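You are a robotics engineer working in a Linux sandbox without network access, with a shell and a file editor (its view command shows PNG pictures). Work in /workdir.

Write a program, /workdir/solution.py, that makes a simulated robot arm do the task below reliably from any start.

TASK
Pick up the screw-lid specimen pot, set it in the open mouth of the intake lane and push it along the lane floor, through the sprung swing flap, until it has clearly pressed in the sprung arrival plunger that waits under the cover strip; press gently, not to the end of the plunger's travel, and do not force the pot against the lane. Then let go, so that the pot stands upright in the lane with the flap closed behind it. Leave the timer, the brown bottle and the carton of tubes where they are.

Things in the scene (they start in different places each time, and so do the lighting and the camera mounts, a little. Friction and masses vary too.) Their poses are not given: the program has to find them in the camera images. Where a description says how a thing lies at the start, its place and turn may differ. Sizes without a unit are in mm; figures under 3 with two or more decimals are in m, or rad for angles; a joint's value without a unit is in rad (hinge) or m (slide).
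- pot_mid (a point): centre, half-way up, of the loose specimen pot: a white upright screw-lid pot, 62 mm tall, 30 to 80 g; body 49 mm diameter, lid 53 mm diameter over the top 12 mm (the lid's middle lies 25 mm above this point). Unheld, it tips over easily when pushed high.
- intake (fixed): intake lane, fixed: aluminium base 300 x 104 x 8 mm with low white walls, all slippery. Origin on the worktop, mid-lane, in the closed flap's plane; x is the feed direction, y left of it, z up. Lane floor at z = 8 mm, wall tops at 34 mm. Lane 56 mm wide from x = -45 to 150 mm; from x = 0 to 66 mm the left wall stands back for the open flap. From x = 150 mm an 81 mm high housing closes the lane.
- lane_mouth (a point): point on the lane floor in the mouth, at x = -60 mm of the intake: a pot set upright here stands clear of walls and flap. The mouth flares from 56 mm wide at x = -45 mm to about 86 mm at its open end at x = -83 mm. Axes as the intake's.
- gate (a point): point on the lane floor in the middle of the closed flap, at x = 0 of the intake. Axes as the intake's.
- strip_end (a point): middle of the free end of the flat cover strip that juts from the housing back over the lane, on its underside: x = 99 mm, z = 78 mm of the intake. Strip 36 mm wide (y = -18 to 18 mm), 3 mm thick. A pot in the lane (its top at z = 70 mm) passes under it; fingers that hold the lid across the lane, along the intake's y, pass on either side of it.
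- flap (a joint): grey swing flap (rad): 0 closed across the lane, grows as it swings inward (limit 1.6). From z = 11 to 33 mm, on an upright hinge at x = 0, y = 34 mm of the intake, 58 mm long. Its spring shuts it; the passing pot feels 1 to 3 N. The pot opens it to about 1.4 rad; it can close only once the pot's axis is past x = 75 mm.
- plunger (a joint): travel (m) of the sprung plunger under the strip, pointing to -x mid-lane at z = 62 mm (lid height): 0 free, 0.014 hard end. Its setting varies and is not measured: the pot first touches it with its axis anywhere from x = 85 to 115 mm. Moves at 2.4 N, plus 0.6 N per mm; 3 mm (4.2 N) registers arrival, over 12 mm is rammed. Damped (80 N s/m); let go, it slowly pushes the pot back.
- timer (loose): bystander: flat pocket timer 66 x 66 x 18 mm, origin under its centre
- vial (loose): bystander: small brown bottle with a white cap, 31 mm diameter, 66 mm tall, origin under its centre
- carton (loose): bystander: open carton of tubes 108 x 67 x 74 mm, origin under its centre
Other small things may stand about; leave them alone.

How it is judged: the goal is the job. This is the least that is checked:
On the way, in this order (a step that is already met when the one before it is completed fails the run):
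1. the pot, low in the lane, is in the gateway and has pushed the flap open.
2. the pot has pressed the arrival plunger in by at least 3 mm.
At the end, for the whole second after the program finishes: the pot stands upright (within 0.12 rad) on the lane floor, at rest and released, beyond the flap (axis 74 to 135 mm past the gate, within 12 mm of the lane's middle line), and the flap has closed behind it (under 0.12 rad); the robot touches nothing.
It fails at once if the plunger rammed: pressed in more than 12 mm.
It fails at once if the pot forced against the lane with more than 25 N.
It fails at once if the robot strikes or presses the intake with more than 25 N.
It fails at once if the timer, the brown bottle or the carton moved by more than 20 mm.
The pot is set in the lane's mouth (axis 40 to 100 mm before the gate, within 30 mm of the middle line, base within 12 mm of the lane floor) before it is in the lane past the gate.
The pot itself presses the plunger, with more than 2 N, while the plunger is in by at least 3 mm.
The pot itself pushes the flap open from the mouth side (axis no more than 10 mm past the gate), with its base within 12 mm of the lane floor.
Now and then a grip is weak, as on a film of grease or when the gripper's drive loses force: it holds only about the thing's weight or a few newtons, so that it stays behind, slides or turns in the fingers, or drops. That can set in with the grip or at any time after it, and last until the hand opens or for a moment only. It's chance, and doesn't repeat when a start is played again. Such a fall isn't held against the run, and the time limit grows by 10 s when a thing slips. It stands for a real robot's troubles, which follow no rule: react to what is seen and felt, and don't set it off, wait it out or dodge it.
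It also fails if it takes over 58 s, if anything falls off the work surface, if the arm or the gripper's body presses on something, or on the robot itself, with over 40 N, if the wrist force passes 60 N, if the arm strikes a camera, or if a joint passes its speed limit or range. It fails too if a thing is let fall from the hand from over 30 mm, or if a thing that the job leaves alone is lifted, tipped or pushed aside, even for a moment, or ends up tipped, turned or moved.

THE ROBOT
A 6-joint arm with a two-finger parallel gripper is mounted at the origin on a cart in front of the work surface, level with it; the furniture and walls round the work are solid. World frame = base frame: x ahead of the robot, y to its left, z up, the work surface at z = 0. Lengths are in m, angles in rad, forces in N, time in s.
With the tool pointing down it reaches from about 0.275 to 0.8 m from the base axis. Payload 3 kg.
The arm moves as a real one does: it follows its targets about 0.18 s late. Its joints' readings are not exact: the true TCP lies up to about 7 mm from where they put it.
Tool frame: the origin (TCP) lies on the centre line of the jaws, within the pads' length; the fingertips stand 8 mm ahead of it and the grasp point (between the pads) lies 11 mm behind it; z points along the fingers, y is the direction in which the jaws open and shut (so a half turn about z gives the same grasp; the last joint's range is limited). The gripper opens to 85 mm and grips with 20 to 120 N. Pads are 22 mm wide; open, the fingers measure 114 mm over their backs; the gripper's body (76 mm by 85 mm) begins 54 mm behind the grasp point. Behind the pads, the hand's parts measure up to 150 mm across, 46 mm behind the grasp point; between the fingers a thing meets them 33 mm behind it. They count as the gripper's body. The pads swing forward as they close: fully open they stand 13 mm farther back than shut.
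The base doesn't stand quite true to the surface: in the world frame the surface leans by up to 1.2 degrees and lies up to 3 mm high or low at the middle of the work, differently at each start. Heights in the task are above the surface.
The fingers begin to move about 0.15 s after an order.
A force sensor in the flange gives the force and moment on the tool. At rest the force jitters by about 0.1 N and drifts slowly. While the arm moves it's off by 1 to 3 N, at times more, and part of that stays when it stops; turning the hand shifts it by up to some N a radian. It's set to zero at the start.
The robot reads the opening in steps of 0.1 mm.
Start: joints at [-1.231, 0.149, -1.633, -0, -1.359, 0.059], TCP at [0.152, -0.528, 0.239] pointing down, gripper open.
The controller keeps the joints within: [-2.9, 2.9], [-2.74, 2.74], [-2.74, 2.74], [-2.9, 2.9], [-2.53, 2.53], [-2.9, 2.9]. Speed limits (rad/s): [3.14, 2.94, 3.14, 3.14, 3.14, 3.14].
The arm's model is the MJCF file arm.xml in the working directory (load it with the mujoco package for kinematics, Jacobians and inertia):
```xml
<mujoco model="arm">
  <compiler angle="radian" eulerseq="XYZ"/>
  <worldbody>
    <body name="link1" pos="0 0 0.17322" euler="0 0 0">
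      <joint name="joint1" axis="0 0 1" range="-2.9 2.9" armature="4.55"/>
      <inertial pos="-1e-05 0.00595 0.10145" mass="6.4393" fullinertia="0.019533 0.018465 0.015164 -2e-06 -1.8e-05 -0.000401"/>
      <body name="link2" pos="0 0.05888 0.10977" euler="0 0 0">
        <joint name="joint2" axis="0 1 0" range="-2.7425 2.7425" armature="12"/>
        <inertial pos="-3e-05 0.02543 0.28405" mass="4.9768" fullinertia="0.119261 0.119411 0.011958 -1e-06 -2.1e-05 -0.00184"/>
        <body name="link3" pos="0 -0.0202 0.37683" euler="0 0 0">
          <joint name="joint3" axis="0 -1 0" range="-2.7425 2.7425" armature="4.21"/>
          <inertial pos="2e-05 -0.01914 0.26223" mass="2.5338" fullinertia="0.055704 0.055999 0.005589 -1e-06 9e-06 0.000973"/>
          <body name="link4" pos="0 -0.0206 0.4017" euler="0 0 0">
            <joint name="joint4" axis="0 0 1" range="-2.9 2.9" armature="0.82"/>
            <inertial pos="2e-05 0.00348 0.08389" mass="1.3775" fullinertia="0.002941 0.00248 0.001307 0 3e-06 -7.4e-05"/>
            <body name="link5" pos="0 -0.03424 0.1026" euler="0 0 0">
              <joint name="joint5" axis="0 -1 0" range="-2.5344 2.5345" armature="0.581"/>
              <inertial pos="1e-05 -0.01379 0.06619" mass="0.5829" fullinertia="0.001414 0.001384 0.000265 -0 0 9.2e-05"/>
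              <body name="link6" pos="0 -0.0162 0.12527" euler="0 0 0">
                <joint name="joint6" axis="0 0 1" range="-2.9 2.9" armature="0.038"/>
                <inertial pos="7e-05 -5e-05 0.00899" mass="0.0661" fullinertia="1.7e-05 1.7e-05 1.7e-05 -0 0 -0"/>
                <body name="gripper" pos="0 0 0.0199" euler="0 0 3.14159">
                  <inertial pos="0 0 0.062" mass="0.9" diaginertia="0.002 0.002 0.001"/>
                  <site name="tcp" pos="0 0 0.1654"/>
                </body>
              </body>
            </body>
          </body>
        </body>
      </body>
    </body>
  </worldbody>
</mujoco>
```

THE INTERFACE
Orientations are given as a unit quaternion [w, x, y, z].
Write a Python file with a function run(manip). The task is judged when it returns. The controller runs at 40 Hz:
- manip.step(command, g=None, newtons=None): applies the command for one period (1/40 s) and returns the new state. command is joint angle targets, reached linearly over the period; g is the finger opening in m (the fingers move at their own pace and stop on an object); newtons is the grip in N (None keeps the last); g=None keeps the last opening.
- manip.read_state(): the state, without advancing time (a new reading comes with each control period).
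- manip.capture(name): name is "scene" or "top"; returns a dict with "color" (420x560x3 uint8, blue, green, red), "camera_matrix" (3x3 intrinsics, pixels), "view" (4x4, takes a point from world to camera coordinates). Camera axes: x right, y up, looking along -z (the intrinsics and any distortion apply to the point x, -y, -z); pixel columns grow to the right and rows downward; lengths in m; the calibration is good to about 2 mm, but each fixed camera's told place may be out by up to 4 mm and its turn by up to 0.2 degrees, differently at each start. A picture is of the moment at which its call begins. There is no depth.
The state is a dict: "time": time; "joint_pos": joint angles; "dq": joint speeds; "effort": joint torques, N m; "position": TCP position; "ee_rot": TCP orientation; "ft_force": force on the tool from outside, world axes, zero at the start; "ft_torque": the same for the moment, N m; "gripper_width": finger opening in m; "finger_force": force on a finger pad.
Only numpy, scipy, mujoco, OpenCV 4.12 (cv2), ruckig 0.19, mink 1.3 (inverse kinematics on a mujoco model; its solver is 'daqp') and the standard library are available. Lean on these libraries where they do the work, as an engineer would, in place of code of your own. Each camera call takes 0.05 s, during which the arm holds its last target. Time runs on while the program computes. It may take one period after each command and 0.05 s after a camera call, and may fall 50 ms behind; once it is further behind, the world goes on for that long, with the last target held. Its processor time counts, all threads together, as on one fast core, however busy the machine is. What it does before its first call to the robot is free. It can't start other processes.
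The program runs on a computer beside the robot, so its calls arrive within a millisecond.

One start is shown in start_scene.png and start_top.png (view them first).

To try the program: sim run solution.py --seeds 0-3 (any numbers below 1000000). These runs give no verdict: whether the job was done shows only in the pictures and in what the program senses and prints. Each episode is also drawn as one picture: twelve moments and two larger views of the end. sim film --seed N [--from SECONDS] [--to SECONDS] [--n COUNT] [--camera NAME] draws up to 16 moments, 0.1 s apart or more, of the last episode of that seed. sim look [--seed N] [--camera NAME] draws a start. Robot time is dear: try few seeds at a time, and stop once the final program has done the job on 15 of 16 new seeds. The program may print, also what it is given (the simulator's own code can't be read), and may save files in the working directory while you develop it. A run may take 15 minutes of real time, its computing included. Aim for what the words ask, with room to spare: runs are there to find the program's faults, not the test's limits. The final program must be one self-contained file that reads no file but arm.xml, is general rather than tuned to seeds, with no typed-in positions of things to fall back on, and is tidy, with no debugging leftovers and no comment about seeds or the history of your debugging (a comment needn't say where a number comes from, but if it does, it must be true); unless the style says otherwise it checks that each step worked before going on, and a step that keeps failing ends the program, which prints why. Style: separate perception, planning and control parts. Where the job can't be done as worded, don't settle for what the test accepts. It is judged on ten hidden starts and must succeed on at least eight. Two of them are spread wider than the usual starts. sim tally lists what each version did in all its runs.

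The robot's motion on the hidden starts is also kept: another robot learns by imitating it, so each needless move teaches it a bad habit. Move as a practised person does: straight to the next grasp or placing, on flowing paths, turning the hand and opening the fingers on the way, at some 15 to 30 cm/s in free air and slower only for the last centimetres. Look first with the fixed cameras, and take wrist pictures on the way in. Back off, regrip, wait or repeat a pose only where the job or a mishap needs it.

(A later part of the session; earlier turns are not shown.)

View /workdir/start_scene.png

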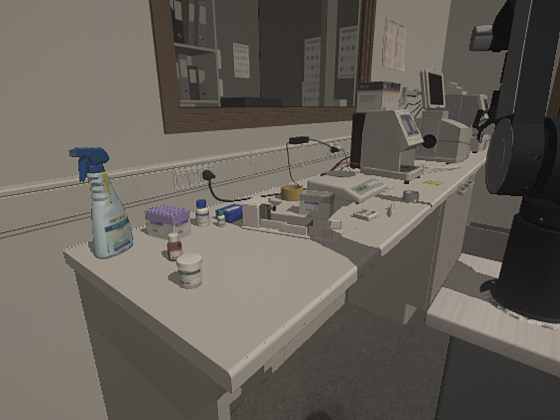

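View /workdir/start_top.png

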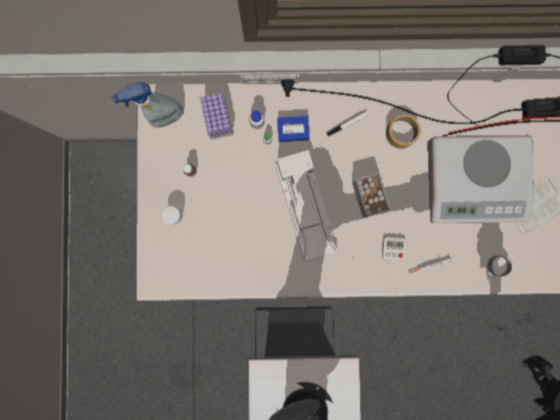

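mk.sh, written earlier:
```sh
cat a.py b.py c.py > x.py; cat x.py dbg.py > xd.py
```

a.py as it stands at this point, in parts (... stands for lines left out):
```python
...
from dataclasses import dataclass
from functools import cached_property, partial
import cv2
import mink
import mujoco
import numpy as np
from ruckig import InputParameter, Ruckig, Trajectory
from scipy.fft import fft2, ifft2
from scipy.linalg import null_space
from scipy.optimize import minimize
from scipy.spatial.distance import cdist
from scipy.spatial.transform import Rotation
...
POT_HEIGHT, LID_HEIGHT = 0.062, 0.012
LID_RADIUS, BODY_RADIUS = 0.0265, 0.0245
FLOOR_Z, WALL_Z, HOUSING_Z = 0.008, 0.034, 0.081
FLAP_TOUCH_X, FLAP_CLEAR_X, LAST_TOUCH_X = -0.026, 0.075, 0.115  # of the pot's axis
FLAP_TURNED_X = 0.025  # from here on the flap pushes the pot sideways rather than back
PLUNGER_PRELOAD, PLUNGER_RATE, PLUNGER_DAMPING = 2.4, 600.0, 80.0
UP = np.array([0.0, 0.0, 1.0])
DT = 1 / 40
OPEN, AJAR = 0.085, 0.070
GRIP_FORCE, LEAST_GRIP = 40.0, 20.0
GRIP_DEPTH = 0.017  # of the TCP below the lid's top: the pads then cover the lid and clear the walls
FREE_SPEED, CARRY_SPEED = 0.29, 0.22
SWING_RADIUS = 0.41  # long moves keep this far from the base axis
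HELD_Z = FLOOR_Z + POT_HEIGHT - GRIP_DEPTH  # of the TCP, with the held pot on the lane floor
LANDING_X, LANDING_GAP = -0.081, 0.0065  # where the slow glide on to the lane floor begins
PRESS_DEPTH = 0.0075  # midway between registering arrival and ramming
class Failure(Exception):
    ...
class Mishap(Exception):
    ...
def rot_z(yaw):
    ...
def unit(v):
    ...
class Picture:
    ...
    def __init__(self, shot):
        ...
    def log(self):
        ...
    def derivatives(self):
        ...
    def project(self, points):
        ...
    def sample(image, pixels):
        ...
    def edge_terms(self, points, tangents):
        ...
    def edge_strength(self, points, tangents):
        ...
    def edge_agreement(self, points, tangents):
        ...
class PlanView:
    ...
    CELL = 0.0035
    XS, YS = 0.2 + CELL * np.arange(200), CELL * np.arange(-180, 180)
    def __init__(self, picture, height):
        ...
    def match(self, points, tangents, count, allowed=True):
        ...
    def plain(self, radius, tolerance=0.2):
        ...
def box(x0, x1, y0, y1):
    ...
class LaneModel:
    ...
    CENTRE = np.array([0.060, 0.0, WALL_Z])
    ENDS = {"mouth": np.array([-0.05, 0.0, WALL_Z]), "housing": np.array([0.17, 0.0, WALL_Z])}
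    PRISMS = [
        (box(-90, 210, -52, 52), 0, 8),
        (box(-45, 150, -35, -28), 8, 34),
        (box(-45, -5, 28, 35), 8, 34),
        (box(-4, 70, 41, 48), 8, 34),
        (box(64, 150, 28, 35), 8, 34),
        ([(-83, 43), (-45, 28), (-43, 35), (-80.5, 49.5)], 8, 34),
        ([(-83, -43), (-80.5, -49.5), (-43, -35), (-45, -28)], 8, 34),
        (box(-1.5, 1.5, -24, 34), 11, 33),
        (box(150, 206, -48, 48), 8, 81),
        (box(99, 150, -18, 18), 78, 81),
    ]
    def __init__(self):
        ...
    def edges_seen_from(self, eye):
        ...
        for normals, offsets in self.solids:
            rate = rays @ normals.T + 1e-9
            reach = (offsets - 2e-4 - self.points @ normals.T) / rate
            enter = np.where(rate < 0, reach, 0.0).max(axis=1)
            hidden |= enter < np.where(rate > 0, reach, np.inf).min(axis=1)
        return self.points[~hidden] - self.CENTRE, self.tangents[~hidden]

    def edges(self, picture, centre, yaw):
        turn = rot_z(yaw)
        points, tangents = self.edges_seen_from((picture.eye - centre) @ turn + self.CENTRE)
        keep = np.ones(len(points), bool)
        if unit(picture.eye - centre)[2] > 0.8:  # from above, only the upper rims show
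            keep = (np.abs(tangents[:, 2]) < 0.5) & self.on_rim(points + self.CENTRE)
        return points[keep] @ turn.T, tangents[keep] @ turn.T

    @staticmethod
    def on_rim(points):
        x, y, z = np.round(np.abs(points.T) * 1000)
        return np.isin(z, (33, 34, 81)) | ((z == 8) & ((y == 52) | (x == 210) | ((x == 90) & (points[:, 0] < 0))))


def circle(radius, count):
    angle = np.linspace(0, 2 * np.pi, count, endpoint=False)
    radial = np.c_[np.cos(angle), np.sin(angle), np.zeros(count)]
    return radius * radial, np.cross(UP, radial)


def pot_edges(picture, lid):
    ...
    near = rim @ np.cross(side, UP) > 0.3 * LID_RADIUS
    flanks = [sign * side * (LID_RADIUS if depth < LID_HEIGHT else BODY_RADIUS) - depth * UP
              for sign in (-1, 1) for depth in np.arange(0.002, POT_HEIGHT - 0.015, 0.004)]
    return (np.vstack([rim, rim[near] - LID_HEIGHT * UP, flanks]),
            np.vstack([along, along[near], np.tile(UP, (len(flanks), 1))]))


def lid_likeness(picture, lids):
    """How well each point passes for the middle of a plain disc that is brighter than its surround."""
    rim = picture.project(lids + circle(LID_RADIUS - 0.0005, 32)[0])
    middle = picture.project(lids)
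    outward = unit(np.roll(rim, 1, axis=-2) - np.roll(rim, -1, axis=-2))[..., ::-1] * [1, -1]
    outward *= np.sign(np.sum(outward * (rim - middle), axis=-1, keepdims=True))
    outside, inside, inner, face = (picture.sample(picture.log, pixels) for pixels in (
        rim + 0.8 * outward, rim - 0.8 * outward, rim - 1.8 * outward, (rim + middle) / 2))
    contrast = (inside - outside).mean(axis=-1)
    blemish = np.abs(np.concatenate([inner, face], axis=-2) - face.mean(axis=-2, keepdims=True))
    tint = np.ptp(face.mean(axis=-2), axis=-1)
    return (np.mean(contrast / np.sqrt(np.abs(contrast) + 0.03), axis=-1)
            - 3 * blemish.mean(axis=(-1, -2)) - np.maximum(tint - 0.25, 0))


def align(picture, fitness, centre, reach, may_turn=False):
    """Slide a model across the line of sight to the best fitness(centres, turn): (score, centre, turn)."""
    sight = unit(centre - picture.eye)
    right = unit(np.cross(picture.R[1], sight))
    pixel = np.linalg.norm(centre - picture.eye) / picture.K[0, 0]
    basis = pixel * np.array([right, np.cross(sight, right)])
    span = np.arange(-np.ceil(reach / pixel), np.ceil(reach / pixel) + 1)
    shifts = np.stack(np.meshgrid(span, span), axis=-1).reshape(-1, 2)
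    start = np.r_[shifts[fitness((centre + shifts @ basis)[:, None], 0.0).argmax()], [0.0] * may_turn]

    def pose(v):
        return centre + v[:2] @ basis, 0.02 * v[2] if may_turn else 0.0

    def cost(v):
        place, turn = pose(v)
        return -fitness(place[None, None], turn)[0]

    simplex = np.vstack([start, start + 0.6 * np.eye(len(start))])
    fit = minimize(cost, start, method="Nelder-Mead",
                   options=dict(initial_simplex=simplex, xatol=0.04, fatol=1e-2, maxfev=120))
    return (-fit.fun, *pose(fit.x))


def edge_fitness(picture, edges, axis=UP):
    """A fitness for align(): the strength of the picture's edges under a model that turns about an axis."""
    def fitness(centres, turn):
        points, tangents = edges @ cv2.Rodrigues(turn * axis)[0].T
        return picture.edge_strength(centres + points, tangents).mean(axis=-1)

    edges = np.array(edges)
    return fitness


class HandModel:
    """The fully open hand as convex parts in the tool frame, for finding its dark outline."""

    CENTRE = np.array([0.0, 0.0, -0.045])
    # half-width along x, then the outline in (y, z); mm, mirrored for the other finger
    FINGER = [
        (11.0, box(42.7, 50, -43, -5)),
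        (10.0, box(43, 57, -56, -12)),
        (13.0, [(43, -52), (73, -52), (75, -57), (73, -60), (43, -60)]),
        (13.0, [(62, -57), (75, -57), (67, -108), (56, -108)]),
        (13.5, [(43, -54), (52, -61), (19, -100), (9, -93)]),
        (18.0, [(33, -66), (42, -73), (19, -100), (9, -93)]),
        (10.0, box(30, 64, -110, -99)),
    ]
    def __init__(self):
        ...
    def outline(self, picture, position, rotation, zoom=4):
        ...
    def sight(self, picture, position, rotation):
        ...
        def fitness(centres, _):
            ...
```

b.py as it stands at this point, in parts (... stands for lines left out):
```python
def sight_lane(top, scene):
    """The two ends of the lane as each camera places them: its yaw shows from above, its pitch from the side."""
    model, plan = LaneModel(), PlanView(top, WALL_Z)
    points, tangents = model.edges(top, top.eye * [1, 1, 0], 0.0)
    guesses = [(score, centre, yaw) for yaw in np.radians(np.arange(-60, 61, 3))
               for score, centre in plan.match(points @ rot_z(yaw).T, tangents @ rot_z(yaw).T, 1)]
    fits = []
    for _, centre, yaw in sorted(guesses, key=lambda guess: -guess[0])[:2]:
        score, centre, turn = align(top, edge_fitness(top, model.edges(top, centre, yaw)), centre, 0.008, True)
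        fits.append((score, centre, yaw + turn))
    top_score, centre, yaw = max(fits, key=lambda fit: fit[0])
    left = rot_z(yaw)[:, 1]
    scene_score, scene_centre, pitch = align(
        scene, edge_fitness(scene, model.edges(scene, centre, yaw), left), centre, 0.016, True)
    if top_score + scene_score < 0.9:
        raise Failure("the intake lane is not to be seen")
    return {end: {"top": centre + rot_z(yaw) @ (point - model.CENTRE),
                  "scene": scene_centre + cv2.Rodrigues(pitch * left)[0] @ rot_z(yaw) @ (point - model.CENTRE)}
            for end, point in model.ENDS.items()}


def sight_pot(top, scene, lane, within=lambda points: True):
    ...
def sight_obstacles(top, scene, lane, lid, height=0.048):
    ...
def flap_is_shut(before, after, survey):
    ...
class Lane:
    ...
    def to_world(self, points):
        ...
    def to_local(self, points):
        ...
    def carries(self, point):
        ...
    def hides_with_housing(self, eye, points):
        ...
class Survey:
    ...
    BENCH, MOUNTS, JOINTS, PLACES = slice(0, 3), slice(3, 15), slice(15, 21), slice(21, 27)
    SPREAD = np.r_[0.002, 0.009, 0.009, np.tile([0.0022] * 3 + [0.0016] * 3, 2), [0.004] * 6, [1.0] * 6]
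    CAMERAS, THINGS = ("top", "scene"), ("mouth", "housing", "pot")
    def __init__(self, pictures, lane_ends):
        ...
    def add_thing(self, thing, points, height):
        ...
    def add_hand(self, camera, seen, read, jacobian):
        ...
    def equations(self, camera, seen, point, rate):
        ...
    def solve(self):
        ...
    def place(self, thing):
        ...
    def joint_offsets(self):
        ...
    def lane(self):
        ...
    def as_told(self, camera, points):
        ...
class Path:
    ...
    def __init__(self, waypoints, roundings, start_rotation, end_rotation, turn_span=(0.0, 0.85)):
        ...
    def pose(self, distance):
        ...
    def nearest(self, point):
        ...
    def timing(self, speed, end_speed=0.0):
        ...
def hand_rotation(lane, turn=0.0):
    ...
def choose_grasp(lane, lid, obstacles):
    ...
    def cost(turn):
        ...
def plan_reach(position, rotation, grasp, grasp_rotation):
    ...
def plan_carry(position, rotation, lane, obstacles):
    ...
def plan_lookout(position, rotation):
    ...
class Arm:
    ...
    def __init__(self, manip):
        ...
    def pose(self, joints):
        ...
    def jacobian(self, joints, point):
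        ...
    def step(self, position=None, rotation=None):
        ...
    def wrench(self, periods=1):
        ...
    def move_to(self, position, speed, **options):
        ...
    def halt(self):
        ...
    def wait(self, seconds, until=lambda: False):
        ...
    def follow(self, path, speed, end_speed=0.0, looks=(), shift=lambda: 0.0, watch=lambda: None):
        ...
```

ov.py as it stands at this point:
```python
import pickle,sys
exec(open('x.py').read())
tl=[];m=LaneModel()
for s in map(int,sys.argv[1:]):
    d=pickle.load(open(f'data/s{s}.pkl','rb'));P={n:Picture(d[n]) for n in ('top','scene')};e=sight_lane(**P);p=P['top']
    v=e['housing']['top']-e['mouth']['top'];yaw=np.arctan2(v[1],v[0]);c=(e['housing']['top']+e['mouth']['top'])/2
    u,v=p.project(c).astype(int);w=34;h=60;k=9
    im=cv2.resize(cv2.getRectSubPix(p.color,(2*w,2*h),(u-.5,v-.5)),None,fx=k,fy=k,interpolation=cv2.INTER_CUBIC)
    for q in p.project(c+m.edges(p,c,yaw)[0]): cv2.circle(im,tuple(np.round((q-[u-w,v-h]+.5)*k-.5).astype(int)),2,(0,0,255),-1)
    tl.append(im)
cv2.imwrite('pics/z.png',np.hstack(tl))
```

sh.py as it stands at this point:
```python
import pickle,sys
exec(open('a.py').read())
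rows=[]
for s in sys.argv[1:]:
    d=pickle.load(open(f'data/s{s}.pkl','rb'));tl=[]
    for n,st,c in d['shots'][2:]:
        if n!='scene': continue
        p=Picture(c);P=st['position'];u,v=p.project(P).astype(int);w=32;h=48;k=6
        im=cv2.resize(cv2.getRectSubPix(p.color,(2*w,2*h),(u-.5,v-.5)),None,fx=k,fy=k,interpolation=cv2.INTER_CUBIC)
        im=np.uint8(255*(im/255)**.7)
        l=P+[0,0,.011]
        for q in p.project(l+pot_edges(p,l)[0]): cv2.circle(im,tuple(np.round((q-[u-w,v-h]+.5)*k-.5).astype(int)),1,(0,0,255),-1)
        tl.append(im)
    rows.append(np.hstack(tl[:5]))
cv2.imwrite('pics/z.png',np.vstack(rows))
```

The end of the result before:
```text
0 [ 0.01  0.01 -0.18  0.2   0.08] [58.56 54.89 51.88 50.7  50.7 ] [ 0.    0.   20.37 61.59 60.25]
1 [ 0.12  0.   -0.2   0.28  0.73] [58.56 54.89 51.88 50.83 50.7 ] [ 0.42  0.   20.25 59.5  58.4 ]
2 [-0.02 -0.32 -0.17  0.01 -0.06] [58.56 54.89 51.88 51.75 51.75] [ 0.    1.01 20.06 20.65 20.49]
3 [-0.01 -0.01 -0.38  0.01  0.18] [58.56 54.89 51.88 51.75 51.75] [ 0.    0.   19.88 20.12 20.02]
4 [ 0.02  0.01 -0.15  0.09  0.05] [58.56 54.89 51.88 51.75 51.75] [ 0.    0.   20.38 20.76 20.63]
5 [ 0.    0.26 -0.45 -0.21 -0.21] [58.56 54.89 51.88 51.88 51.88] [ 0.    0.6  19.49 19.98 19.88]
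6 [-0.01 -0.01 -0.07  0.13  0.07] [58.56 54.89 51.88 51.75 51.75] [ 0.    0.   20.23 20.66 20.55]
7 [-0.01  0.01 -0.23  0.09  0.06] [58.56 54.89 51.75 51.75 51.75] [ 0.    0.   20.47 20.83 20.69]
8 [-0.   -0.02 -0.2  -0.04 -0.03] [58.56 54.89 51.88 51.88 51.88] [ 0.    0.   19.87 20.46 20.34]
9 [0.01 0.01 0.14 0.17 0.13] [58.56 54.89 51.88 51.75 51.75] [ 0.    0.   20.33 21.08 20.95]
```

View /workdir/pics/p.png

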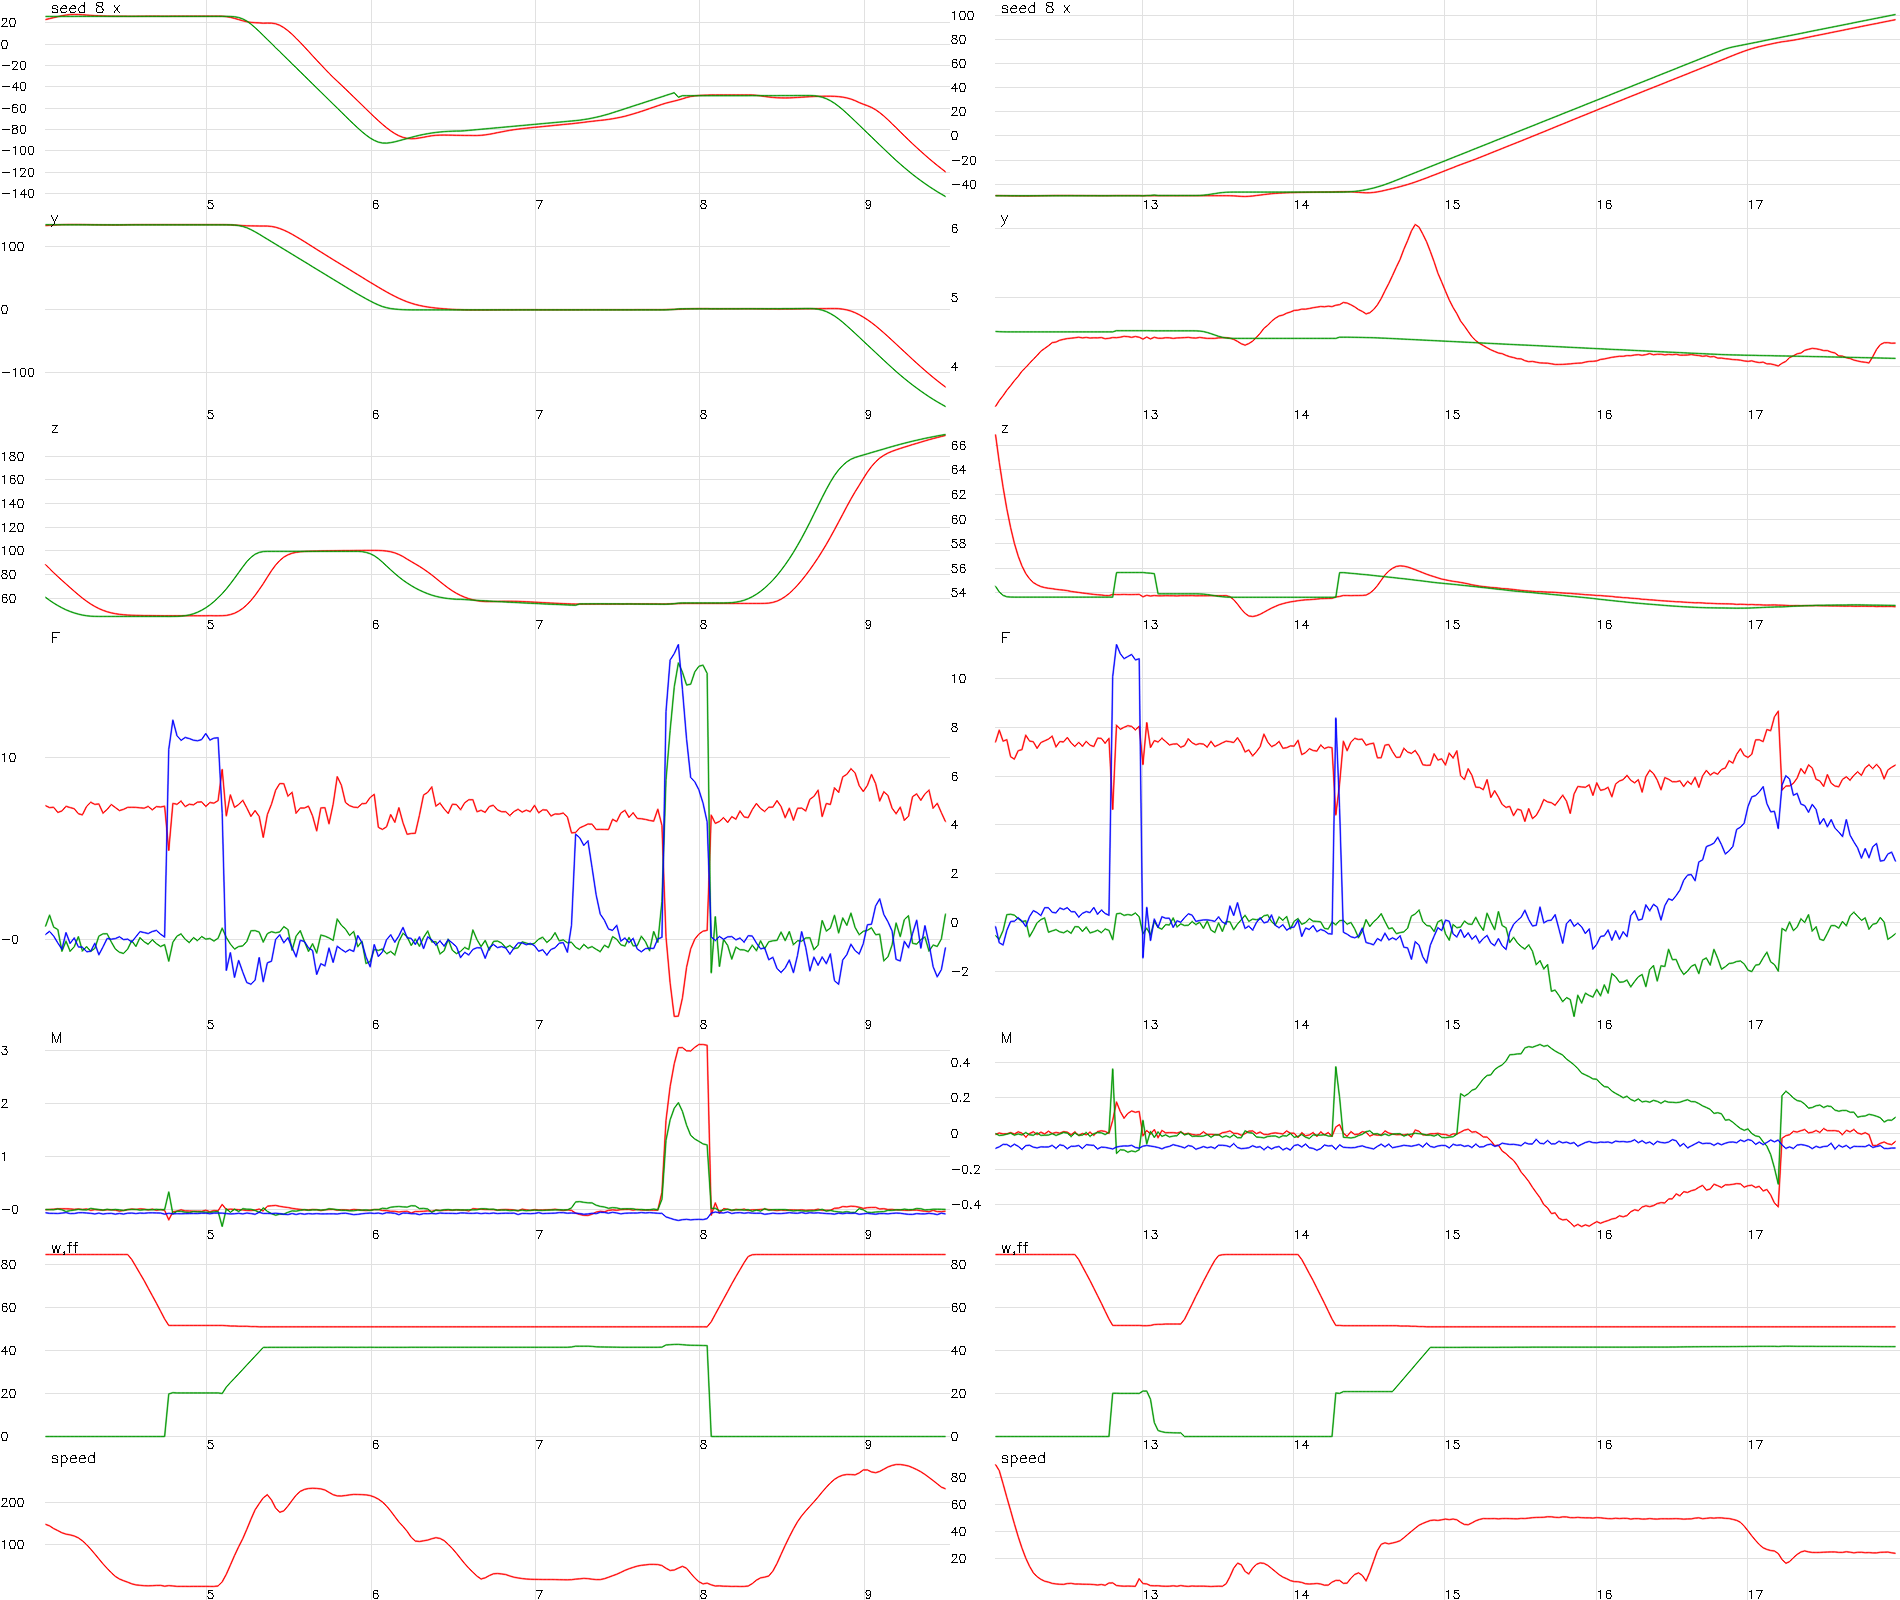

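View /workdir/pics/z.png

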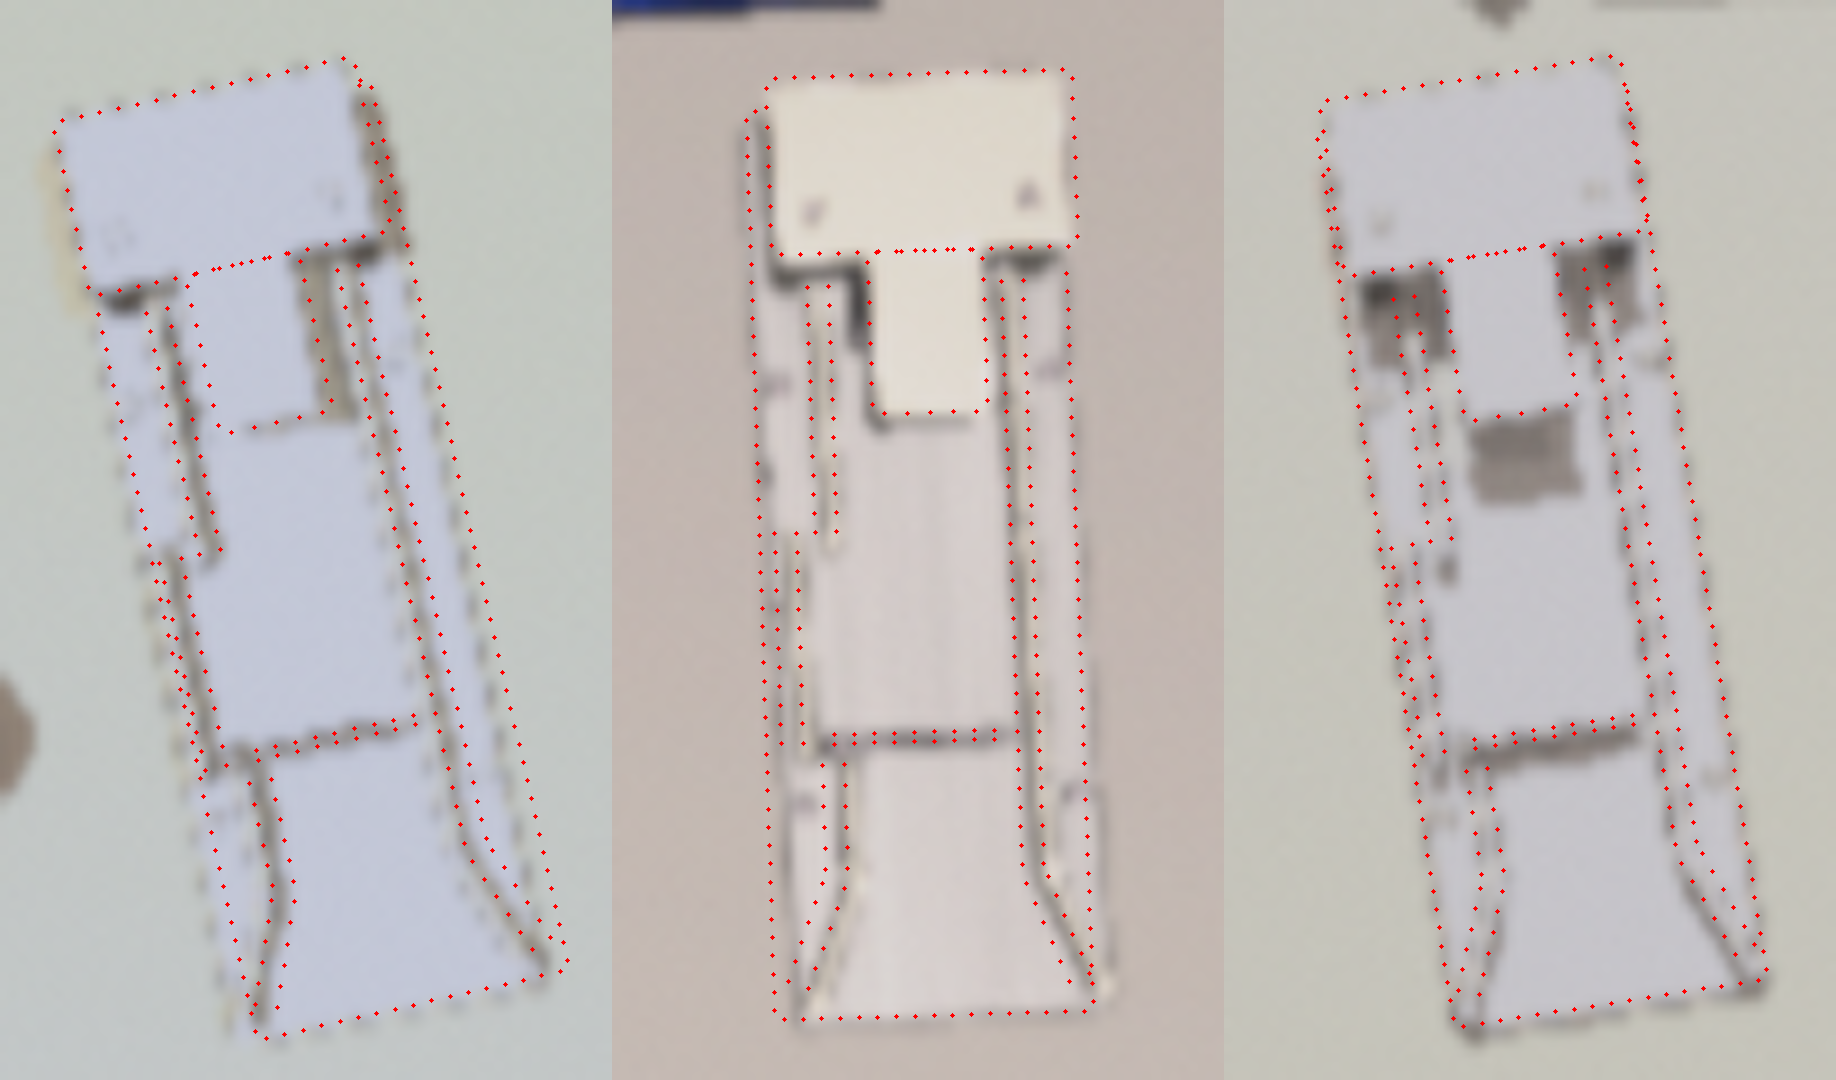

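```bash
cd /workdir; python - <<'E'
a=open('a.py').read()
i=a.index("    def edges(self, picture"); j=a.index("def circle(")
a=a[:i]+'''    def edges(self, picture, centre, yaw):
        """The edges that show in a picture, about the centre and in world axes."""
        turn = rot_z(yaw)
        points, tangents = self.edges_seen_from((picture.eye - centre) @ turn + self.CENTRE)
        return points @ turn.T, tangents @ turn.T

    def rims(self, picture, centre, yaw):
        """The rims of the top faces, as edges() gives them, directed so that the light side is on the left."""
        points, tangents = self.edges(picture, centre, yaw)
        x, y, z = np.round(1000 * (points @ rot_z(yaw) + self.CENTRE).T)
        flap, base = z == 33, (z == 8) & ((np.abs(y) == 52) | (x == 210) | (x == -90))
        keep = (np.abs(tangents[:, 2]) < 0.5) & (flap | base | (z == 34) | (z == 81))
        return points[keep], np.where(flap[:, None], -tangents, tangents)[keep]


'''+a[j:]
a=a.replace('''class HandModel:''','''def rim_fitness(picture, rims):
    """A fitness for align() from above: how much lighter the picture is inside a model's rims than on them."""
    def fitness(centres, turn):
        points, tangents = rims @ rot_z(turn).T
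        inside, rim = (picture.sample(grey, picture.project(centres + points + inset * np.cross(UP, tangents)))
                       for inset in (0.003, -0.0007))
        return np.mean(soften(inside - rim), axis=-1)

    rims, grey = np.array(rims), picture.log.mean(axis=2)
    return fitness


class HandModel:''')
a=a.replace("def lid_likeness(",'''def soften(contrast):
    """Keep a few strong edges from outweighing many faint ones."""
    return contrast / np.sqrt(np.abs(contrast) + 0.03)


def lid_likeness(''').replace('''    return (np.mean(contrast / np.sqrt(np.abs(contrast) + 0.03), axis=-1)
            - 3 * blemish.mean(axis=(-1, -2)) - np.maximum(tint - 0.25, 0))''','''    return soften(contrast).mean(axis=-1) - 3 * blemish.mean(axis=(-1, -2)) - np.maximum(tint - 0.25, 0)''')
i=a.index("def align("); j=a.index("def edge_fitness")
a=a[:i]+'''def align(picture, fitness, centre, reach, turns=()):
    """Slide a model across the line of sight to the best fitness(centres, turn): (score, centre, turn).

    A grid search over the reach and over the turns, if any are given, is followed by a simplex search."""
    sight = unit(centre - picture.eye)
    right = unit(np.cross(picture.R[1], sight))
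    pixel = np.linalg.norm(centre - picture.eye) / picture.K[0, 0]
    basis = pixel * np.array([right, np.cross(sight, right)])
    span = np.arange(-np.ceil(reach / pixel), np.ceil(reach / pixel) + 1)
    shifts = np.stack(np.meshgrid(span, span), axis=-1).reshape(-1, 2)
    scores = np.array([fitness((centre + shifts @ basis)[:, None], turn) for turn in turns or [0.0]])
    row, col = np.unravel_index(scores.argmax(), scores.shape)
    turn_unit = 0.015
    start = np.r_[shifts[col], [turns[row] / turn_unit] if turns else []]

    def pose(v):
        return centre + v[:2] @ basis, turn_unit * v[2] if turns else 0.0

    def cost(v):
        place, turn = pose(v)
        return -fitness(place[None, None], turn)[0]

    simplex = np.vstack([start, start + 0.6 * np.eye(len(start))])
    fit = minimize(cost, start, method="Nelder-Mead",
                   options=dict(initial_simplex=simplex, xatol=0.04, fatol=1e-2, maxfev=120))
    return (-fit.fun, *pose(fit.x))


'''+a[j:]
open('a.py','w').write(a)
b=open('b.py').read()
i=b.index("    points, tangents = model.edges(top, top.eye"); j=b.index("    return {end:")
b=b[:i]+'''    points, tangents = model.rims(top, top.eye * [1, 1, 0], 0.0)
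    guesses = [(score, centre, yaw) for yaw in np.radians(np.arange(-60, 61, 3))
               for score, centre in plan.match(points @ rot_z(yaw).T, tangents @ rot_z(yaw).T, 1)]
    _, centre, yaw = max(guesses, key=lambda guess: guess[0])
    for reach, turns in ((0.014, np.arange(-6, 7) * 0.012), (0.002, [0.0])):
        top_score, centre, turn = align(top, rim_fitness(top, model.rims(top, centre, yaw)), centre, reach, list(turns))
        yaw += turn
    left = rot_z(yaw)[:, 1]
    scene_score, scene_centre, pitch = align(
        scene, edge_fitness(scene, model.edges(scene, centre, yaw), left), centre, 0.016, [0.0])
    print('  lane %.2f %.2f %.2f yaw %.2f pitch %.1f'%(max(g[0] for g in guesses),top_score,scene_score,np.degrees(yaw),pitch*1e3),(centre*1e3).round(1))  #DBG
    if top_score < 0.06 or scene_score < 0.45:
        raise Failure("the intake lane is not to be seen")
'''+b[j:]
open('b.py','w').write(b)
s=open('ov.py').read().replace("m.edges(","m.rims(").replace("w=34;h=60;k=9","w=30;h=56;k=5").replace(",2,(0,0,255)",",1,(0,0,255)").replace("np.hstack(tl)","np.vstack([np.hstack(tl[i:i+7]) for i in range(0,len(tl),7)])")
open('ov.py','w').write(s)
E
sh mk.sh; time python ov.py $(seq 0 13); cp pics/z.png pics/z2.png; python ov.py $(seq 14 27); python rp.py 0 1 2 3 4 5 6 7 8 9 | grep -v turn
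```

View /workdir/pics/z2.png

View /workdir/pics/z.png

```text
  lane 0.58 0.14 0.66 yaw -16.77 pitch -10.0 [ 549.9 -111.3   33.6]
  lane 0.73 0.19 0.64 yaw 15.46 pitch 14.0 [556.7  16.6  34.2]
  lane 0.67 0.18 0.63 yaw -14.28 pitch 8.8 [587.1  63.7  33.6]
  lane 0.64 0.13 0.68 yaw 2.85 pitch -23.5 [597.7 -43.7  33.9]
  lane 0.58 0.07 0.68 yaw -14.53 pitch 7.8 [579.7 -50.3  34.6]
  lane 0.57 0.10 0.65 yaw -7.55 pitch 3.2 [542.4 144.6  33.6]
  lane 0.44 0.06 0.66 yaw -4.21 pitch 10.0 [562.1   7.8  33.9]
  lane 0.51 0.09 0.71 yaw -9.48 pitch -4.2 [580.3  82.8  33.9]
  lane 0.62 0.13 0.65 yaw 9.75 pitch 2.9 [548.  144.3  33.9]
  lane 0.44 0.08 0.69 yaw 9.50 pitch 7.0 [587.2  77.6  33.6]
  lane 0.72 0.19 0.63 yaw -12.00 pitch 11.9 [552.1  14.1  33.9]
  lane 0.67 0.17 0.62 yaw -16.45 pitch -3.9 [532.8  59.4  33.8]
  lane 0.59 0.07 0.71 yaw -11.40 pitch -12.4 [541.9 126.8  33.3]
  lane 0.60 0.14 0.68 yaw -8.41 pitch 10.2 [579.3 134.9  34. ]
  lane 0.71 0.20 0.62 yaw 12.73 pitch 10.0 [576.2 -79.6  34.1]
  lane 0.60 0.10 0.66 yaw -15.58 pitch 4.8 [515.7 138.5  34.1]
  lane 0.64 0.13 0.70 yaw -4.93 pitch -6.7 [539.9 -96.7  34.6]
  lane 0.64 0.09 0.64 yaw -1.64 pitch -32.1 [598.1 -96.1  34.2]
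  lane 0.61 0.12 0.70 yaw -14.19 pitch -14.5 [590.2  67.3  33.4]
  lane 0.71 0.17 0.67 yaw -15.01 pitch -2.5 [566.6 -24.9  33.8]
  lane 0.72 0.23 0.58 yaw 0.92 pitch -18.5 [585.5  65.7  33.9]
  lane 0.66 0.16 0.68 yaw -14.05 pitch 12.6 [584.2  49.1  33.8]
  lane 0.59 0.11 0.66 yaw 5.31 pitch 14.9 [ 541.6 -107.5   34.7]
  lane 0.63 0.22 0.63 yaw -13.55 pitch 1.5 [550.6 -55.3  33.8]
  lane 0.59 0.09 0.70 yaw -0.46 pitch -14.8 [549.2   8.1  34.4]
  lane 0.63 0.18 0.63 yaw -4.53 pitch 10.5 [591.3   8.6  33.4]
  lane 0.58 0.10 0.68 yaw 7.32 pitch 0.4 [592.5 -60.5  34.1]
  lane 0.65 0.17 0.68 yaw -5.81 pitch -28.4 [535.5  61.7  33.7]
0 old [-0.1 -4.5 45.8  0.2 -0.2] new [ 1.2 -9.4 45.2  1.8  1.3]
  lane 0.58 0.14 0.66 yaw -16.77 pitch -10.0 [ 549.9 -111.3   33.6]
1 old [  1.5 -12.2  45.6  -1.2  -0.4] new [ 0.7 -4.  45.8  2.4  0.3]
  lane 0.73 0.19 0.64 yaw 15.46 pitch 14.0 [556.7  16.6  34.2]
2 old [-2.3  0.8 45.6  0.2  0.1] new [-2.1  5.1 45.4 -3.3 -1.4]
  lane 0.67 0.18 0.63 yaw -14.28 pitch 8.8 [587.1  63.7  33.6]
3 old [-2.9 16.4 45.6 -1.6 -1.3] new [-0.5 12.9 45.8  2.8 -0.4]
  lane 0.64 0.13 0.68 yaw 2.85 pitch -23.5 [597.7 -43.7  33.9]
4 old [  1.9 -13.7  45.7  -0.   -0. ] new [ 2.3 -9.2 45.4  2.6  2.5]
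  lane 0.58 0.07 0.68 yaw -14.53 pitch 7.8 [579.7 -50.3  34.6]
5 old [-0.8  5.9 45.6  0.2  0.1] new [-0.4  4.5 46.   0.   0.5]
  lane 0.57 0.10 0.65 yaw -7.55 pitch 3.2 [542.4 144.6  33.6]
6 old [  2.4 -21.5  45.6  -0.2  -0.1] new [  1.6 -11.1  45.6   0.7   0.5]
  lane 0.44 0.06 0.66 yaw -4.21 pitch 10.0 [562.1   7.8  33.9]
7 old [ 1.8  3.4 45.6 -0.4 -0.2] new [ 1.7  4.8 46.  -0.8 -0.7]
  lane 0.51 0.09 0.71 yaw -9.48 pitch -4.2 [580.3  82.8  33.9]
8 old [  1.5 -13.8  45.6   1.8   4. ] new [ 0.3 -9.2 45.1 -4.5  0.2]
  lane 0.62 0.13 0.65 yaw 9.75 pitch 2.9 [548.  144.3  33.9]
9 old [ 2.4 -5.3 45.8 -0.1  0.1] new [ 2.3 -8.2 45.9 -0.5 -0.6]
  lane 0.44 0.08 0.69 yaw 9.50 pitch 7.0 [587.2  77.6  33.6]

real	0m7.650s
user	0m7.576s
sys	0m0.584s
```

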